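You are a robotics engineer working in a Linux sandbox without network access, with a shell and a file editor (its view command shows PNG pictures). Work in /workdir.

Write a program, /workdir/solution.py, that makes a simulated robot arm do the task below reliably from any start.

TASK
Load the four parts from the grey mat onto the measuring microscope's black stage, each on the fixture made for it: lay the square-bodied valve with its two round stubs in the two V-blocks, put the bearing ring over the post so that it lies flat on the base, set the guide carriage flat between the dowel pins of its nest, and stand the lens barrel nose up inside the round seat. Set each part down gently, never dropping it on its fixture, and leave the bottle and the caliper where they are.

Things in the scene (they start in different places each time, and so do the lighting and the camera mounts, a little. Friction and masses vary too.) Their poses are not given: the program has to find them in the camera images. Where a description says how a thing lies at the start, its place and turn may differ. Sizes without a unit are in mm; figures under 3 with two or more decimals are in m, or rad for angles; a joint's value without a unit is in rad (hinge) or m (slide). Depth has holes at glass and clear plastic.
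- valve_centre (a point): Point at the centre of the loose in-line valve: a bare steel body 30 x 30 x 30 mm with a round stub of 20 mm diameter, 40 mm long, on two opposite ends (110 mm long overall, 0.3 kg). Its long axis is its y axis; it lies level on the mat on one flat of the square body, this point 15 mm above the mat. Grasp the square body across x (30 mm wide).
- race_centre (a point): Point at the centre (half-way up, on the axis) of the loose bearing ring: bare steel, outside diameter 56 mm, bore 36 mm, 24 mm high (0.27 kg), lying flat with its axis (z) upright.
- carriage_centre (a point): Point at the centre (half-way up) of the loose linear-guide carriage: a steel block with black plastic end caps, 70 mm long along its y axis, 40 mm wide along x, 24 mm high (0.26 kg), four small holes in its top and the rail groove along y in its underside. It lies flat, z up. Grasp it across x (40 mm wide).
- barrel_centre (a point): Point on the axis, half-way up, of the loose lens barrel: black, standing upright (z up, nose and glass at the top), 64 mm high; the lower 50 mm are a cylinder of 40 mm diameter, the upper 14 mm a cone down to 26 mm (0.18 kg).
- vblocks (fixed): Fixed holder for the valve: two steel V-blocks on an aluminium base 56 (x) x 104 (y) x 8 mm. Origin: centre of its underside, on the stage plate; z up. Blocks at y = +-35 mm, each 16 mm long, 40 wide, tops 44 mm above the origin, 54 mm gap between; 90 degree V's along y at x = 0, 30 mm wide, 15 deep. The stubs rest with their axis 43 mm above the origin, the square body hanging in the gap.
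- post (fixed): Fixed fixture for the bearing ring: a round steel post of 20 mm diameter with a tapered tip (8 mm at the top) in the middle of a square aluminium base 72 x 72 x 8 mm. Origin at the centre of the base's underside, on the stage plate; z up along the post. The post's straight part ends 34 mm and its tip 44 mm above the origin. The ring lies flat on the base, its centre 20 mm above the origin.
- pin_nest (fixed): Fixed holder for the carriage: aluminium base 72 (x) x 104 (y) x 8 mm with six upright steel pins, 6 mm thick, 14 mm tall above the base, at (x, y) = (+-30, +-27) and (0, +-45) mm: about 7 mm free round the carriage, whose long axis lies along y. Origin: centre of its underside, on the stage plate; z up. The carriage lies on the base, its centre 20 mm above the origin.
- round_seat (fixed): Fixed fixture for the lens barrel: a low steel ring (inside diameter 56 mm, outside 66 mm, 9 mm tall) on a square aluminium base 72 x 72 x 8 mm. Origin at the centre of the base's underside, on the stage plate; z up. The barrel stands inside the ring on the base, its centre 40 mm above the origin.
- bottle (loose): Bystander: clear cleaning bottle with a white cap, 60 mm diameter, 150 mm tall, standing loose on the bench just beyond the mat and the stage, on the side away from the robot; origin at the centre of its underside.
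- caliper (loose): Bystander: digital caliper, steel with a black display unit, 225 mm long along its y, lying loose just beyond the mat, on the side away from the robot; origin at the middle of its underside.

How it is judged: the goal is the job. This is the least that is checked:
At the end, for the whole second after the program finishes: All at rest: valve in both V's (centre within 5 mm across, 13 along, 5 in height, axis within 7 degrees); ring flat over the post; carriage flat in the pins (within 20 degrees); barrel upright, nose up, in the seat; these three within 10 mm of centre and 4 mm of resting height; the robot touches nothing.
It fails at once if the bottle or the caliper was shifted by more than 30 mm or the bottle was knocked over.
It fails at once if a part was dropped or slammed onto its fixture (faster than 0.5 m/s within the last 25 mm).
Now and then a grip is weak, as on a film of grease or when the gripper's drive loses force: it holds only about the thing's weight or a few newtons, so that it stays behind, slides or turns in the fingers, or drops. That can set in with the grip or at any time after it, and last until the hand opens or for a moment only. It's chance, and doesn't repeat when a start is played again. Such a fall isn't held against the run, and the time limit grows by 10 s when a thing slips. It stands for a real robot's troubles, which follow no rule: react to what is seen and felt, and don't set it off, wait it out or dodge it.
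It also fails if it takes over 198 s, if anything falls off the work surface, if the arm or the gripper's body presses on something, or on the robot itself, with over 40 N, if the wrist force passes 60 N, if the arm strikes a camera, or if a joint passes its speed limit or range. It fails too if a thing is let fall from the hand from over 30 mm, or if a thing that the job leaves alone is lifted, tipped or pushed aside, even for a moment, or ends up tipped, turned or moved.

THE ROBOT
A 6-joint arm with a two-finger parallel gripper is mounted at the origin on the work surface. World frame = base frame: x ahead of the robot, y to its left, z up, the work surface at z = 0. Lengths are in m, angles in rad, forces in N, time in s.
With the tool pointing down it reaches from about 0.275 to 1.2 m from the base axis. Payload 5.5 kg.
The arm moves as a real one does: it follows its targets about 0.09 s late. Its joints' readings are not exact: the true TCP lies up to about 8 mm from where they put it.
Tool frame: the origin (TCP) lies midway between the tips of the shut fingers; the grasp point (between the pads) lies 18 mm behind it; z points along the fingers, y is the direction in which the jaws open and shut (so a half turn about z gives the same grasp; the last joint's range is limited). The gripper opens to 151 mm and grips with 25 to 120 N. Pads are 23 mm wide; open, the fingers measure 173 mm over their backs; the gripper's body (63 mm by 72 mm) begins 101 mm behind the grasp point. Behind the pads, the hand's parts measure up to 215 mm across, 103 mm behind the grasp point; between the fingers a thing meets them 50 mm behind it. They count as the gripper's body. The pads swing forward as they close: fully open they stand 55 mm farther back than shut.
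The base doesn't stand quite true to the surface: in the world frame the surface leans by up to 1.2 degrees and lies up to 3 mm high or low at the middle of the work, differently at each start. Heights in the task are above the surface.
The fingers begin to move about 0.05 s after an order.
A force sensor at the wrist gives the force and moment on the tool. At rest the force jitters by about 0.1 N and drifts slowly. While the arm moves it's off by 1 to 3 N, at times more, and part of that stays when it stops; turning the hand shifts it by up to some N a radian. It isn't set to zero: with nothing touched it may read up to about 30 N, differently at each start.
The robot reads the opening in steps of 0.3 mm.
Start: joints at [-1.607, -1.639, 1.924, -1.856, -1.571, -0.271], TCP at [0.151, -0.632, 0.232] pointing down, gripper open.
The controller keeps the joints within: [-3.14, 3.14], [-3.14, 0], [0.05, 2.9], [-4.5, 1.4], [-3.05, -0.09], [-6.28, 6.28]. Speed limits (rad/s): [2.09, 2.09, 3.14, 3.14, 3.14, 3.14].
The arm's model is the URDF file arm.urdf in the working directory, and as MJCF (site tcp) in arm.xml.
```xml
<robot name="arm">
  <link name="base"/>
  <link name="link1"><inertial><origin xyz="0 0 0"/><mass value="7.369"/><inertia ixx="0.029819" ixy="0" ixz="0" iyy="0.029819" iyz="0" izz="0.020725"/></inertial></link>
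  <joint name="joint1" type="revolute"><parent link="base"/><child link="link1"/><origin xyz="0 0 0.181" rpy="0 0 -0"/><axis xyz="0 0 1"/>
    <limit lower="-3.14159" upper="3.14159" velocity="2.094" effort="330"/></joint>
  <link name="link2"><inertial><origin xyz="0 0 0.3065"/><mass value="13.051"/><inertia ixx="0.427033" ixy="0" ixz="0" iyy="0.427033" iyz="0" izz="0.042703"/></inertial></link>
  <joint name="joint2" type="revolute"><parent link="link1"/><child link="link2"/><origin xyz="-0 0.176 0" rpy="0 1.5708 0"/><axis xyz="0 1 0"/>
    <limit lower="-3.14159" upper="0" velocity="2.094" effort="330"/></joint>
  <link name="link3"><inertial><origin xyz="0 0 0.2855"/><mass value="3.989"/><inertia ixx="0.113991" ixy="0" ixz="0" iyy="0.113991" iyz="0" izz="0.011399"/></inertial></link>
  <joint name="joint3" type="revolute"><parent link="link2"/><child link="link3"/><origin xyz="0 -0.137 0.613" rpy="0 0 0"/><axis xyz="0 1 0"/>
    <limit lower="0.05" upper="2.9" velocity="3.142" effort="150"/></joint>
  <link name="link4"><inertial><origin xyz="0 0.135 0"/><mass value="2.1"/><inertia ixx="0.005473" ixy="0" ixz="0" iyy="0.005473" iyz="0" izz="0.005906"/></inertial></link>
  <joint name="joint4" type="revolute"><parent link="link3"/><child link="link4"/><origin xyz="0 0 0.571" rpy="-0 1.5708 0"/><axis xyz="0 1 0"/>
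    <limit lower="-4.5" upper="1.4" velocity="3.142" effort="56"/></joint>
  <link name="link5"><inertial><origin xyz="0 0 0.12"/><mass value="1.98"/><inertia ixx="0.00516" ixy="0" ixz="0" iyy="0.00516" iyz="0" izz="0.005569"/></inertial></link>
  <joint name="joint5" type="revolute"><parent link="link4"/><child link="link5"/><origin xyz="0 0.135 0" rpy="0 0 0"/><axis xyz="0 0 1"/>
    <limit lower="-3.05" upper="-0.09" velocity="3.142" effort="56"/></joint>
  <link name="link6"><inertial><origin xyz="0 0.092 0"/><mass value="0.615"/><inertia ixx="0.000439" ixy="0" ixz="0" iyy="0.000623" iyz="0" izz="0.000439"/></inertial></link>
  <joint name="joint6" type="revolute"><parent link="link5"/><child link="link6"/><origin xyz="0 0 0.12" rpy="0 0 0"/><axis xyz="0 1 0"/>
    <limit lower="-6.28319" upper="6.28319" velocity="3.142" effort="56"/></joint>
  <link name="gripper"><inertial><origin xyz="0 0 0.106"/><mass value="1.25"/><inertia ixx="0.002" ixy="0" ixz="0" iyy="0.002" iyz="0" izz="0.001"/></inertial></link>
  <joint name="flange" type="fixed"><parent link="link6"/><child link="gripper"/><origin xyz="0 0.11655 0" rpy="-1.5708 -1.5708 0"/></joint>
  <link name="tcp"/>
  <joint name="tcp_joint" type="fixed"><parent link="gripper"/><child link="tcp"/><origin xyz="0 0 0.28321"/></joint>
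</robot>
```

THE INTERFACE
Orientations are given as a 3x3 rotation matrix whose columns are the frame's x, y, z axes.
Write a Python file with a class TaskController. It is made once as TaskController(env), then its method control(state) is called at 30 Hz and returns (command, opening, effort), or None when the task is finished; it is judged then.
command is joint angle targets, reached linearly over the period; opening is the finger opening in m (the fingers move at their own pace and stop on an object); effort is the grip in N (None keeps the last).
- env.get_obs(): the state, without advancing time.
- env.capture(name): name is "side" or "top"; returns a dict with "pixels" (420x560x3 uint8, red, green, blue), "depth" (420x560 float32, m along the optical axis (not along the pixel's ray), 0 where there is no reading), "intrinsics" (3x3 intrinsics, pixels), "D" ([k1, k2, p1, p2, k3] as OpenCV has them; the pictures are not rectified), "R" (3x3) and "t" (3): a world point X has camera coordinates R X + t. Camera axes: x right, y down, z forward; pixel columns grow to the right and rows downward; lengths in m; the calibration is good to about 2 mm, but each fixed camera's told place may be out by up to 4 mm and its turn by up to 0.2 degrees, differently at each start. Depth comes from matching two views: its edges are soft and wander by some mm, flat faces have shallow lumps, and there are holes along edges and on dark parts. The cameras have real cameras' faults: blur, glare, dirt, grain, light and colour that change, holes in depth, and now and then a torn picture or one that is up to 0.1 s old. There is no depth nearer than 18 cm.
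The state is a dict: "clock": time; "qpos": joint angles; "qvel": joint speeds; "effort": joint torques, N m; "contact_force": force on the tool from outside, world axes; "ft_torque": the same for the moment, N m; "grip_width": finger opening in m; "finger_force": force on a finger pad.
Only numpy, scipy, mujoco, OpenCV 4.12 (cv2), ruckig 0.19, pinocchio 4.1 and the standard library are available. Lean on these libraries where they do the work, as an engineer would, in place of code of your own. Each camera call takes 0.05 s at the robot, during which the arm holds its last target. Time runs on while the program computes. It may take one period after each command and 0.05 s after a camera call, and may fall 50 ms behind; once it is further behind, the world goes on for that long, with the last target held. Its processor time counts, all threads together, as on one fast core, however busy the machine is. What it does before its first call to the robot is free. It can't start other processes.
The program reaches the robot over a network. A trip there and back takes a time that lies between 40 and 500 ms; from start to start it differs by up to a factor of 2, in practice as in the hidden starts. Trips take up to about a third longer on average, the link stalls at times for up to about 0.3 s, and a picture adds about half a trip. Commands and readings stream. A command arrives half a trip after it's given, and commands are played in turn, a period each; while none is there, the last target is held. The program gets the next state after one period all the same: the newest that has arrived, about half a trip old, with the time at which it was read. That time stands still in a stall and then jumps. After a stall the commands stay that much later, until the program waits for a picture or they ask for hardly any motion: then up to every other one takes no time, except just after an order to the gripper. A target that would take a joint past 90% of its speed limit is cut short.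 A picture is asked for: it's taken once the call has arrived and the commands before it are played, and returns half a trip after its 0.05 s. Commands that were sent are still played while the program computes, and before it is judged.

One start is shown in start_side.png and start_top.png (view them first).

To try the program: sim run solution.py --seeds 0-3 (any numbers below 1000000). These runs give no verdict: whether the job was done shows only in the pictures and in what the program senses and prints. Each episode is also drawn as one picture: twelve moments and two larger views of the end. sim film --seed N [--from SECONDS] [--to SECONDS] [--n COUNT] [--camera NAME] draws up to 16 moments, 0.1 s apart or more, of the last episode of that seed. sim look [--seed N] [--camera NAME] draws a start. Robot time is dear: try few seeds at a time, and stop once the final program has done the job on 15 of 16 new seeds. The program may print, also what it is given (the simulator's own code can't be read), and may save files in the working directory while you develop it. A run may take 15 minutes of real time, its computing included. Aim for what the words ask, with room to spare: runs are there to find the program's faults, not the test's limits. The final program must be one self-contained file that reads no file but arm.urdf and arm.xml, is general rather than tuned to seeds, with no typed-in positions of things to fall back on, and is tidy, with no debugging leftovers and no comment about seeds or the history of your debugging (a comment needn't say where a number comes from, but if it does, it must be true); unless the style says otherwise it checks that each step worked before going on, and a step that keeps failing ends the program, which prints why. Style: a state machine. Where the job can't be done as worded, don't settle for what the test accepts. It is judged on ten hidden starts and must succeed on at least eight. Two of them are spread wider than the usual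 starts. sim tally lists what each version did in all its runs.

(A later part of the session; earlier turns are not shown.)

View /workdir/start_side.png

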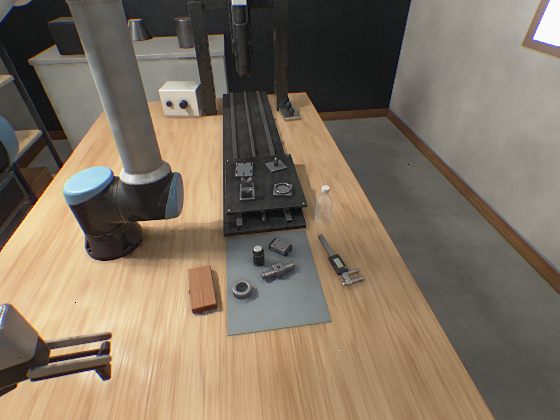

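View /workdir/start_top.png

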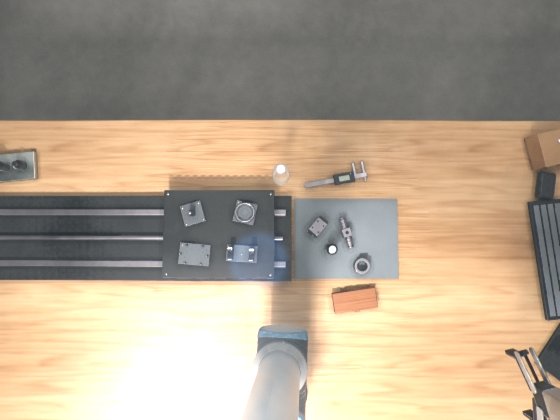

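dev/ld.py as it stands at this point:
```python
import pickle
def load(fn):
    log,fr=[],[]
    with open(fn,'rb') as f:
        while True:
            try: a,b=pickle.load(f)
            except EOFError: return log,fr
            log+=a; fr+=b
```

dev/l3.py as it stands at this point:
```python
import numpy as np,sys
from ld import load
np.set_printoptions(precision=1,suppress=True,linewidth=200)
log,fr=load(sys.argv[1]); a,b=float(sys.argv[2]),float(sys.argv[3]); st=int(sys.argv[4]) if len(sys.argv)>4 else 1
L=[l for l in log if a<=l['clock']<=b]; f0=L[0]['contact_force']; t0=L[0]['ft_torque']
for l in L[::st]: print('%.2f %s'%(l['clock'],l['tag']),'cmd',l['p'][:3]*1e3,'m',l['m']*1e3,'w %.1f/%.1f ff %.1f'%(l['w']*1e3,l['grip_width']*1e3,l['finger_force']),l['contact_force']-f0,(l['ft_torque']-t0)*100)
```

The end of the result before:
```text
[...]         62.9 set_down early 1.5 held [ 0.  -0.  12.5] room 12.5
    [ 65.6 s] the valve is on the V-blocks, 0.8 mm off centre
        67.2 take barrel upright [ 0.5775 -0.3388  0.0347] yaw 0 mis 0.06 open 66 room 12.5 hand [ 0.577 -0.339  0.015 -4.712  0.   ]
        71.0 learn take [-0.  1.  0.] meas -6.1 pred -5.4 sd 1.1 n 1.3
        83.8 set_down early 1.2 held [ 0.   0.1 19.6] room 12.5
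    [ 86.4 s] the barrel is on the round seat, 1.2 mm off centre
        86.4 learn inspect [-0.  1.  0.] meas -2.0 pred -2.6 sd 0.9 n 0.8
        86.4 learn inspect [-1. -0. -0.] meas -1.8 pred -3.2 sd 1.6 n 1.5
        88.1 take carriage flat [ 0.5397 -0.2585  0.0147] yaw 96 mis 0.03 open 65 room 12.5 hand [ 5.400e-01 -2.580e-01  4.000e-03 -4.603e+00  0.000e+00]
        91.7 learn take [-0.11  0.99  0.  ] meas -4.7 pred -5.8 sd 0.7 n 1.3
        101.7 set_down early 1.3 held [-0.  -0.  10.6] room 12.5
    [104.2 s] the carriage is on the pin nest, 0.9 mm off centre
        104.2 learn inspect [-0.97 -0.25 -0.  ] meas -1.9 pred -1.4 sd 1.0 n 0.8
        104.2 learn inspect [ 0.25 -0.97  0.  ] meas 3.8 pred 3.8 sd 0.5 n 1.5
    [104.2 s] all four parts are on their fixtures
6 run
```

```bash
cd /workdir; cat > dev/l4.py <<'E'
import numpy as np,sys,glob
from ld import load
for fn in sorted(glob.glob('data/run_*')):
    log,fr=load(fn); F=np.array([l['contact_force'] for l in log]); F=np.linalg.norm(F-F[0],axis=1)
    out=[];i=0
    while i<len(F):
        if F[i]>17:
            j=i+np.argmax(F[i:i+40]); out.append('%s %.1fs %.0fN'%(log[j]['tag'],log[j]['clock'],F[j])); i+=40
        i+=1
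    print(fn,out)
E
python3 dev/l4.py
cat > dev/fit.py <<'E'
import numpy as np,glob
from ld import load
from scipy.optimize import minimize
R=[]
for fn in glob.glob('data/run_*'):
    L=[f[2] for f in load(fn)[1] if f[1]=='learn']
    if len(L)>3: R.append((np.array([l[2] for l in L]),np.array([l[3] for l in L]),np.array([l[4] for l in L])))
def nll(x):
    m=np.zeros(14); m[12:]=x[:2]*1e-2; m[6:9]=x[7:10]*1e-3; s=np.exp(x[2:7])
    P=np.diag(np.square([.004*s[0]]*6+[.0035*s[1]]*3+[.002*s[2]]*3+[.007*s[3]]*2)); t=0
    for H,y,n in R:
        S=H@P@H.T+np.diag((n*s[4])**2); r=y-H@m; t+=r@np.linalg.solve(S,r)+np.linalg.slogdet(S)[1]
    return t/2+.2*np.sum(x[2:7]**2)
r=minimize(nll,np.zeros(10)); print(len(R),nll(np.zeros(10)),r.fun,'scale%',r.x[:2],'+-',np.sqrt(np.diag(r.hess_inv))[:2],'mult',np.exp(r.x[2:7]),'shift',r.x[7:])
E
python3 dev/fit.py
```

```text
data/run_18122.pkl ['probe 10.4s 33N']
data/run_26874.pkl ['probe 9.7s 30N', 'release 52.8s 34N', 'load 70.0s 20N', 'put_back 81.1s 28N']
data/run_38278.pkl ['probe 9.1s 34N']
data/run_48402.pkl ['probe 13.5s 36N', 'load 41.9s 18N', 'load 61.1s 53N', 'release 61.5s 54N', 'take 89.3s 18N', 'load 100.3s 17N']
data/run_90230.pkl ['probe 11.2s 38N', 'load 42.2s 20N']
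data/run_92397.pkl ['probe 15.2s 33N', 'release 63.2s 32N']
6 -423.97731622362653 -441.1492576219728 scale% [0.22099419 0.87718282] +- [0.3077021  0.11147397] mult [0.16043722 0.69542553 0.50703803 0.2331057  0.78996202] shift [ 3.35019124 -2.99645428  3.71621416]
```

```bash
cd /workdir; python3 dev/l3.py data/run_48402.pkl 59.9 61.9; echo; python3 dev/l3.py data/run_26874.pkl 51.8 53.1 2;  echo; python3 dev/l3.py data/run_26874.pkl 69.2 71.2 3; echo; python3 dev/l3.py data/run_48402.pkl 12.8 14 2
```

```text
59.92 load cmd [453.5  98.6  85.3] m [453.2  98.7  86. ] w 22.0/28.8 ff 32.5 [0. 0. 0.] [0. 0. 0.]
59.95 load cmd [453.5  98.7  85.2] m [453.2  98.7  86. ] w 22.0/28.8 ff 32.9 [-2.4  0.5  3.6] [10.2 80.2  0.3]
59.98 load cmd [453.5  98.7  85.1] m [453.2  98.8  85.9] w 22.0/28.8 ff 33.4 [-4.8  0.4  7.7] [ 22.7 177.7   2.3]
60.02 load cmd [453.6  98.7  85.1] m [453.2  98.7  85.9] w 22.0/28.8 ff 33.7 [-7.2  0.6 10.2] [ 27.2 249.8   2.5]
60.06 load cmd [453.6  98.6  85.1] m [453.3  98.7  85.9] w 22.0/28.8 ff 33.8 [-7.2  0.5 10.5] [ 27.5 263.5   2. ]
60.08 load cmd [453.6  98.7  85.1] m [453.3  98.7  85.9] w 22.0/28.8 ff 33.8 [-7.4  0.5 10.5] [ 26.9 265.8   2. ]
60.11 load cmd [453.6  98.6  85.1] m [453.3  98.7  85.9] w 22.0/28.8 ff 33.8 [-7.1  0.5 10.2] [ 25.4 264.9   2.2]
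60.14 load cmd [453.6  98.7  85.2] m [453.3  98.7  85.9] w 22.0/28.8 ff 33.7 [-6.7  0.5  9.4] [ 24.6 243.3   2.1]
60.19 load cmd [453.6  98.7  85.1] m [453.2  98.7  85.9] w 22.0/28.8 ff 33.4 [-5.4  0.4  8. ] [ 20.5 200.5   2.9]
60.23 load cmd [453.6  98.6  85.1] m [453.3  98.7  85.9] w 22.0/28.8 ff 33.8 [-7.3  0.7 10.7] [ 30.3 262.9   2.1]
60.27 load cmd [453.6  98.6  85.1] m [453.2  98.7  85.8] w 22.0/28.8 ff 34.4 [-10.4   1.1  15.5] [ 44.4 380.    2.7]
60.30 load cmd [453.6  98.6  85.1] m [453.3  98.7  85.8] w 22.0/28.8 ff 34.8 [-12.6   1.   18.8] [ 47.3 456.    3.6]
60.33 load cmd [453.7  98.7  85. ] m [453.3  98.7  85.8] w 22.0/28.8 ff 35.0 [-13.8   1.   20.2] [ 45.3 502.3   3.6]
60.36 load cmd [453.7  98.6  85. ] m [453.3  98.7  85.8] w 22.0/28.8 ff 35.2 [-15.    1.   21.9] [ 48.7 545.4   3.1]
60.38 load cmd [453.7  98.6  85. ] m [453.3  98.7  85.8] w 22.0/28.8 ff 35.3 [-15.6   1.4  22.4] [ 56.  567.6   3.1]
60.42 load cmd [453.7  98.6  85. ] m [453.3  98.7  85.8] w 22.0/28.8 ff 35.3 [-16.    1.2  22.7] [ 57.  583.7   3.8]
60.45 load cmd [453.7  98.7  85. ] m [453.4  98.7  85.8] w 22.0/28.8 ff 35.3 [-15.9   1.4  22.8] [ 59.8 583.6   2.3]
60.49 load cmd [453.7  98.6  85.1] m [453.4  98.7  85.8] w 22.0/28.8 ff 35.2 [-15.6   1.2  21.9] [ 51.6 570.9   3.4]
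60.52 load cmd [453.7  98.6  85. ] m [453.3  98.7  85.8] w 22.0/28.8 ff 35.2 [-15.3   1.3  21.7] [ 53.8 559.5   2.5]
60.55 load cmd [453.7  98.6  85. ] m [453.4  98.7  85.8] w 22.0/28.8 ff 35.2 [-15.9   1.3  22.3] [ 57.6 573.3   3.6]
60.58 load cmd [453.7  98.6  85. ] m [453.4  98.7  85.8] w 22.0/28.8 ff 35.4 [-16.5   1.4  23.5] [ 65.4 600.9   3.1]
60.62 load cmd [453.7  98.6  85. ] m [453.4  98.7  85.8] w 22.0/28.8 ff 35.5 [-17.1   1.2  24.1] [ 63.2 626.8   4.2]
60.65 load cmd [453.8  98.6  85. ] m [453.4  98.7  85.8] w 22.0/28.8 ff 35.6 [-17.6   1.1  25.3] [ 58.9 649.8   3.5]
60.68 load cmd [453.7  98.7  85. ] m [453.4  98.7  85.8] w 22.0/28.8 ff 35.7 [-18.6   1.5  25.9] [ 67.3 675.5   3.9]
60.72 load cmd [453.8  98.6  85. ] m [453.4  98.7  85.8] w 22.0/28.8 ff 35.8 [-19.1   1.6  26.6] [ 70.6 694.9   4.3]
60.75 load cmd [453.8  98.6  85. ] m [453.4  98.7  85.7] w 22.0/28.8 ff 35.8 [-19.    1.7  26.8] [ 70.2 701.2   4.3]
60.77 load cmd [453.7  98.6  85. ] m [453.4  98.7  85.7] w 22.0/28.8 ff 35.8 [-19.1   1.7  27.1] [ 70.  706.    3.7]
60.81 load cmd [453.8  98.6  85. ] m [453.4  98.7  85.8] w 22.0/28.8 ff 35.8 [-19.2   1.5  27. ] [ 67.  709.4   3.6]
60.84 load cmd [453.7  98.6  85. ] m [453.4  98.7  85.8] w 22.0/28.8 ff 35.8 [-19.4   1.4  27. ] [ 70.8 710.4   3.7]
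60.85 load cmd [453.8  98.6  85. ] m [453.4  98.7  85.8] w 22.0/28.8 ff 35.9 [-19.3   1.5  27.2] [ 71.6 710.5   3.6]
60.88 load cmd [453.8  98.6  85. ] m [453.5  98.7  85.8] w 22.0/28.8 ff 35.9 [-19.7   1.7  27.1] [ 70.9 715.4   3.4]
60.96 load cmd [453.8  98.6  85. ] m [453.4  98.7  85.8] w 22.0/28.8 ff 35.9 [-19.6   1.6  27.6] [ 76.5 718.4   3.9]
60.99 load cmd [453.8  98.6  85. ] m [453.4  98.7  85.7] w 22.0/28.8 ff 35.9 [-19.9   1.8  27.6] [ 76.7 726.    3.9]
61.02 load cmd [453.8  98.6  85. ] m [453.4  98.6  85.8] w 22.0/28.8 ff 35.9 [-20.1   1.4  27.8] [ 72.4 734.1   4.4]
61.05 load cmd [453.7  98.6  85. ] m [453.4  98.6  85.7] w 22.0/28.8 ff 36.0 [-20.4   1.6  28.4] [ 70.2 749.7   4.1]
61.07 load cmd [453.8  98.6  85. ] m [453.4  98.7  85.7] w 22.0/28.8 ff 36.0 [-20.6   1.5  28.6] [ 72.3 757.9   4.3]
61.10 load cmd [453.8  98.6  85. ] m [453.4  98.7  85.7] w 22.0/28.8 ff 36.1 [-20.8   1.5  28.9] [ 77.3 764.3   4.3]
61.13 load cmd [453.8  98.6  85. ] m [453.4  98.7  85.7] w 22.0/28.8 ff 36.1 [-21.1   1.8  29.3] [ 78.5 767.6   4.4]
61.19 load cmd [453.8  98.6  85. ] m [453.4  98.7  85.7] w 22.0/28.8 ff 36.1 [-20.7   1.4  28.3] [ 71.7 754.5   4.2]
61.23 load cmd [453.7  98.6  84.9] m [453.4  98.7  85.7] w 22.0/28.8 ff 36.0 [-20.6   1.6  28.4] [ 74.3 754.5   4. ]
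61.27 load cmd [453.7  98.6  85. ] m [453.4  98.7  85.7] w 22.0/28.8 ff 36.0 [-20.9   1.6  28.6] [ 79.4 762.9   4.6]
61.29 release cmd [453.8  98.6  86.1] m [453.5  98.6  85.8] w 44.8/28.8 ff 36.0 [-21.    1.6  28.6] [ 81.7 766.    5.1]
61.30 release cmd [453.8  98.6  86.1] m [453.5  98.7  85.8] w 44.8/28.8 ff 36.0 [-20.8   1.7  28.7] [ 81.6 765.7   4.9]
61.33 release cmd [453.8  98.6  86.1] m [453.4  98.7  85.7] w 44.8/28.8 ff 36.1 [-21.1   1.8  29. ] [ 82.1 770.3   4.6]
61.37 release cmd [453.8  98.6  86.1] m [453.4  98.6  85.7] w 44.8/28.8 ff 36.1 [-20.7   1.9  28.8] [ 84.2 764.8   5.1]
61.42 release cmd [453.8  98.6  86.1] m [453.4  98.7  85.7] w 44.8/28.8 ff 36.1 [-20.9   1.6  29.4] [ 74.5 776.6   4.7]
61.45 release cmd [453.8  98.6  86.1] m [453.4  98.7  85.7] w 44.8/28.8 ff 36.2 [-21.2   1.6  29.6] [ 74.8 784.    4.4]
61.48 release cmd [453.8  98.6  86.1] m [453.4  98.7  85.7] w 44.8/28.8 ff 36.2 [-21.5   1.7  29.8] [ 77.5 785.2   4.7]
61.51 release cmd [453.8  98.6  86.1] m [453.5  98.7  85.8] w 44.8/28.8 ff 36.2 [-21.1   1.7  29.6] [ 76.4 781.5   4.5]
61.57 release cmd [453.8  98.6  86.1] m [453.4  98.7  85.7] w 44.8/28.8 ff 36.2 [-21.    1.8  29.5] [ 74.9 778.1   4.3]
61.60 release cmd [453.8  98.6  86.1] m [453.4  98.7  85.8] w 44.8/28.8 ff 35.5 [-18.5   1.5  25.1] [ 68.3 690.4   4. ]
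61.63 release cmd [453.8  98.6  86.1] m [453.3  98.7  85.8] w 44.8/31.6 ff 0.0 [  9.6  -2.  -14.4] [ -37.7 -374.3   18. ]
61.67 release cmd [453.8  98.6  86.1] m [453.7  98.7  86. ] w 44.8/36.7 ff 0.0 [ 10.8  -1.8 -12.9] [ -38.4 -397.1   18. ]
61.70 release cmd [453.8  98.6  86.1] m [453.8  98.6  86.1] w 44.8/42.0 ff 0.0 [ 10.6  -1.9 -12.9] [ -38.3 -396.1   18. ]
61.73 inspect cmd [453.8  98.6  86.2] m [453.9  98.6  86.2] w 44.8/44.5 ff 0.0 [ 10.7  -2.2 -13. ] [ -38.  -394.1   17.8]
61.75 inspect cmd [453.8  98.6  86.5] m [453.8  98.6  86.1] w 44.8/44.8 ff 0.0 [ 10.7  -1.9 -13. ] [ -38.  -394.1   18. ]
61.77 inspect cmd [453.8  98.6  87.4] m [453.9  98.6  86.2] w 44.8/44.8 ff 0.0 [ 10.8  -2.2 -13.4] [ -38. -393.   17.]
61.81 inspect cmd [453.8  98.6  89.1] m [453.8  98.6  86.1] w 44.8/44.8 ff 0.0 [ 10.6  -1.8 -13.4] [ -37.7 -392.9   17.1]
61.86 inspect cmd [453.8  98.6  91.8] m [453.8  98.6  86.1] w 44.8/44.8 ff 0.0 [ 10.8  -1.8 -13.3] [ -37.8 -393.    18. ]
61.89 inspect cmd [453.8  98.6  95.2] m [453.8  98.6  86.1] w 44.8/44.8 ff 0.0 [ 10.8  -1.8 -13.3] [ -38.1 -393.1   17.9]

51.83 load cmd [437.1 153.6  89.8] m [436.8 153.6  92. ] w 22.0/28.8 ff 30.2 [0. 0. 0.] [0. 0. 0.]
51.88 load cmd [437.1 153.6  89.4] m [436.8 153.6  91.6] w 22.0/28.8 ff 30.2 [ 0.  -0.2  0. ] [-0.  -0.2 -0.2]
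51.94 load cmd [437.  153.5  90.2] m [436.8 153.6  91.1] w 22.0/28.8 ff 30.6 [-2.3  0.8  3.4] [26.7 88.1 -7.7]
52.02 load cmd [437.  153.6  90. ] m [436.8 153.7  90.5] w 22.0/28.8 ff 31.3 [-6.2  2.6  8.6] [ 72.1 233.6 -19.7]
52.07 load cmd [437.  153.7  89.7] m [436.7 153.7  90.2] w 22.0/28.8 ff 31.7 [-8.   3.2 11. ] [101.1 313.9 -26. ]
52.16 load cmd [437.  153.8  89.5] m [436.7 153.8  89.7] w 22.0/28.8 ff 32.3 [-10.6   4.5  14.9] [153.5 402.6 -24. ]
52.22 load cmd [436.9 153.8  89.2] m [436.7 153.9  89.7] w 22.0/28.8 ff 31.7 [-8.3  4.4 10.4] [148.7 326.5 -25. ]
52.29 load cmd [436.8 153.8  89. ] m [436.6 153.9  89.8] w 22.0/28.8 ff 31.2 [-6.6  3.3  7.3] [117.7 250.9 -19.5]
52.36 load cmd [436.9 153.8  88.9] m [436.6 153.9  89.8] w 22.0/28.8 ff 31.5 [-7.2  3.2  9.2] [110.7 276.6 -22.5]
52.40 load cmd [436.9 153.9  88.8] m [436.7 153.9  89.7] w 22.0/28.8 ff 31.7 [-8.2  2.7 10.9] [ 94.7 307.9 -24.7]
52.48 load cmd [436.8 153.9  88.6] m [436.6 154.   89.5] w 22.0/28.8 ff 32.5 [-11.8   2.7  16.4] [107.5 448.2 -20.4]
52.56 load cmd [436.7 154.   88.3] m [436.5 154.1  89.2] w 22.0/28.8 ff 32.9 [-14.2   3.8  19.6] [138.5 536.8 -19. ]
52.62 release cmd [436.7 154.1  89.3] m [436.5 154.2  89.1] w 44.8/28.8 ff 33.4 [-16.9   4.4  23. ] [160.5 637.1 -16.6]
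52.68 release cmd [436.7 154.1  89.3] m [436.4 154.2  89. ] w 44.8/28.8 ff 33.7 [-18.6   4.5  25.1] [167.3 709.4 -14.4]
52.75 release cmd [436.7 154.1  89.3] m [436.4 154.3  88.9] w 44.8/28.8 ff 33.9 [-20.3   4.9  26.8] [187.5 762.  -12.6]
52.82 release cmd [436.7 154.1  89.3] m [436.3 154.4  88.7] w 44.8/28.8 ff 34.2 [-21.2   5.1  28.5] [190.9 795.3 -10.1]
52.89 release cmd [436.7 154.1  89.3] m [436.3 154.4  88.8] w 44.8/32.6 ff 0.0 [ 0.8 -0.6  1.5] [-13.2 -14.3  -0.4]
52.95 release cmd [436.7 154.1  89.3] m [436.7 154.1  89.2] w 44.8/42.0 ff 0.0 [-0.1 -0.5  2.3] [-0.5 -2.9 -0.3]
53.02 inspect cmd [436.7 154.1  89.7] m [436.7 154.1  89.3] w 44.8/44.8 ff 0.0 [-0.3 -0.4  1.9] [0.1 0.5 0.4]
53.09 inspect cmd [436.7 154.1  92.3] m [436.7 154.1  89.3] w 44.8/44.8 ff 0.0 [-0.2 -0.2  2. ] [-0.5 -0.3  0.3]

69.22 load cmd [438.4 322.1  87.2] m [438.2 322.   89.2] w 32.0/38.5 ff 37.0 [0. 0. 0.] [0. 0. 0.]
69.31 load cmd [438.4 322.1  86.4] m [438.3 322.   88.5] w 32.0/38.5 ff 37.0 [-0.   0.4  0.2] [-0.3  0.2  0.3]
69.42 load cmd [438.4 322.1  85.6] m [438.2 322.1  87.8] w 32.0/38.5 ff 37.0 [0.  0.2 0.2] [-0.6 -0.4 -0.1]
69.50 load cmd [438.4 322.1  85. ] m [438.3 322.   87.2] w 32.0/38.5 ff 37.0 [0.3 0.3 0.3] [-0.4 -0.4 -0.8]
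69.60 load cmd [438.4 322.1  84.3] m [438.2 322.   86.4] w 32.0/38.5 ff 37.0 [ 0.3  0.5 -0.4] [ 0.1 -1.1  0.3]
69.68 load cmd [438.4 322.1  83.5] m [438.2 322.   85.7] w 32.0/38.5 ff 37.0 [0.2 0.1 0.1] [ 0.  -0.7  0.2]
69.81 load cmd [438.9 322.2  84.4] m [438.7 322.1  85.3] w 32.0/38.5 ff 38.1 [-1.5 -0.4 10.1] [-41.1  74.9  -0.6]
69.90 load cmd [439.3 322.3  84.3] m [439.2 322.3  85.2] w 32.0/38.5 ff 39.0 [-2.9 -1.  18.1] [-65.3 122.6  -1.1]
70.01 load cmd [439.8 322.4  84.2] m [439.6 322.4  85.1] w 32.0/38.5 ff 38.8 [-2.4 -0.8 16.7] [-54.6 100.5  -0.4]
70.12 load cmd [439.9 322.4  84.3] m [439.7 322.4  85.2] w 32.0/38.5 ff 38.7 [-2.9 -0.9 15.6] [-58.2 114.2  -1.1]
70.21 load cmd [440.4 322.6  84.3] m [440.2 322.6  85.2] w 32.0/38.5 ff 38.8 [-2.7 -1.1 16.8] [-64.4 115.3  -1. ]
70.31 load cmd [440.7 322.7  84.3] m [440.5 322.6  85.2] w 32.0/38.5 ff 38.8 [-2.8 -0.5 15.4] [-51.5 108.1  -1.2]
70.41 load cmd [441.  322.7  84.3] m [440.8 322.7  85.2] w 32.0/38.5 ff 38.8 [-3.  -0.9 15.6] [-56.7 110.5  -1.2]
70.52 load cmd [441.5 322.9  84.3] m [441.3 322.9  85.2] w 32.0/38.5 ff 38.8 [-2.9 -0.5 15.8] [-57.1 109.6  -0.9]
70.62 load cmd [441.7 322.9  84.3] m [441.5 322.9  85.2] w 32.0/38.5 ff 38.8 [-2.7 -0.4 15.9] [-44.2 112.6  -1.3]
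70.72 load cmd [442.  323.1  84.3] m [441.9 323.   85.2] w 32.0/38.5 ff 38.8 [-2.7 -0.7 15.5] [-58.1 109.5  -2.1]
70.81 load cmd [442.5 323.2  84.3] m [442.3 323.2  85.2] w 32.0/38.5 ff 38.8 [-2.9 -0.5 15.5] [-56.6 108.6  -0.9]
70.91 load cmd [442.7 323.3  84.3] m [442.5 323.2  85.2] w 32.0/38.5 ff 38.8 [-3.1 -0.5 16. ] [-54.7 112.5  -1.6]
71.02 put_back cmd [443.  323.3  85.7] m [443.  323.3  85.2] w 32.0/38.5 ff 38.8 [-2.8 -0.2 15.9] [-59.  109.3  -1. ]
71.12 put_back cmd [443.  323.3  91. ] m [443.3 323.4  85.2] w 32.0/38.5 ff 38.8 [-2.5 -0.5 15.2] [-51.4 106.1  -1.2]

12.80 probe cmd [ 527.5 -287.5   -5.3] m [ 527.5 -287.5   -4.3] w 0.0/0.0 ff 0.0 [0. 0. 0.] [0. 0. 0.]
12.88 probe cmd [ 527.5 -287.5   -5.5] m [ 527.5 -287.5   -4.5] w 0.0/0.0 ff 0.0 [-0.1  0.2  0. ] [ 0.1 -0.1  0.1]
12.94 probe cmd [ 527.5 -287.5   -5.8] m [ 527.5 -287.5   -4.7] w 0.0/0.0 ff 0.0 [ 0.3  0.2 -0. ] [ 0.1 -0.6 -0.4]
12.99 probe cmd [ 527.5 -287.5   -5.8] m [ 527.5 -287.5   -4.8] w 0.0/0.0 ff 0.0 [-0.   0.1 -0.2] [-0.3 -0.1  0. ]
13.07 probe cmd [ 527.5 -287.5   -6. ] m [ 527.5 -287.5   -5. ] w 0.0/0.0 ff 0.0 [-0.2 -0.1 -0.1] [ 0.5  0.3 -0.1]
13.14 probe cmd [ 527.5 -287.5   -6.1] m [ 527.6 -287.5   -5.1] w 0.0/0.0 ff 1.1 [-0.7  0.7  2.1] [24.2 25.   0.7]
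13.21 probe cmd [ 527.5 -287.5   -4.9] m [ 527.5 -287.5   -5.2] w 0.0/0.0 ff 3.4 [-2.6  2.5  7. ] [89.8 92.8  2.9]
13.26 probe cmd [ 527.5 -287.5   -3.3] m [ 527.6 -287.6   -5.2] w 0.0/0.0 ff 5.8 [-4.5  3.7 11.3] [158.  161.7   3.8]
13.32 probe cmd [ 527.5 -287.5    0.4] m [ 527.6 -287.6   -5.3] w 0.0/0.0 ff 9.8 [-7.5  6.9 19.6] [272.  279.6   7.1]
13.38 probe cmd [ 527.5 -287.5    5.3] m [ 527.6 -287.6   -5.3] w 0.0/0.0 ff 12.8 [-9.8  8.7 25.5] [359.1 370.9   9.8]
13.47 probe cmd [ 527.5 -287.5   10.1] m [ 527.7 -287.6   -5.4] w 0.0/0.0 ff 16.1 [-12.7  11.1  31.9] [456.5 475.7  11. ]
13.53 probe cmd [ 527.5 -287.5   13.5] m [ 527.6 -287.5   -5.2] w 0.0/0.0 ff 6.3 [-5.8  4.9 12.1] [203.6 227.7   5.4]
13.60 probe cmd [ 527.5 -287.5   14.7] m [ 527.5 -287.5   -4.7] w 0.0/0.0 ff 0.0 [-0.  -0.1 -1.1] [-1.1 -1.1  0.3]
13.68 probe cmd [ 527.5 -287.5   14.9] m [ 527.4 -287.4   -2.9] w 0.0/0.0 ff 0.0 [-0.1 -0.2 -1. ] [-0.3  0.6  0.5]
13.70 feel cmd [ 527.5 -287.5   14.9] m [ 527.4 -287.5   -1.8] w 0.0/0.0 ff 0.0 [-0.2  0.  -0.2] [ 0.5 -2.5  0. ]
13.75 feel cmd [ 527.5 -287.5   16.1] m [ 527.4 -287.4    0.8] w 0.0/0.0 ff 0.0 [-0.5 -0.8  0.3] [-0.7  0.5 -0.1]
13.87 feel cmd [ 527.5 -287.5   19.7] m [ 527.5 -287.5    7.9] w 0.0/0.0 ff 0.0 [-0.4 -0.6 -0. ] [ 0.9 -0.   0.2]
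13.94 feel cmd [ 527.5 -287.5   23.8] m [ 527.6 -287.6   12.2] w 0.0/0.0 ff 0.0 [-0.4  0.1  0.8] [-0.2 -0.4  0.1]
```

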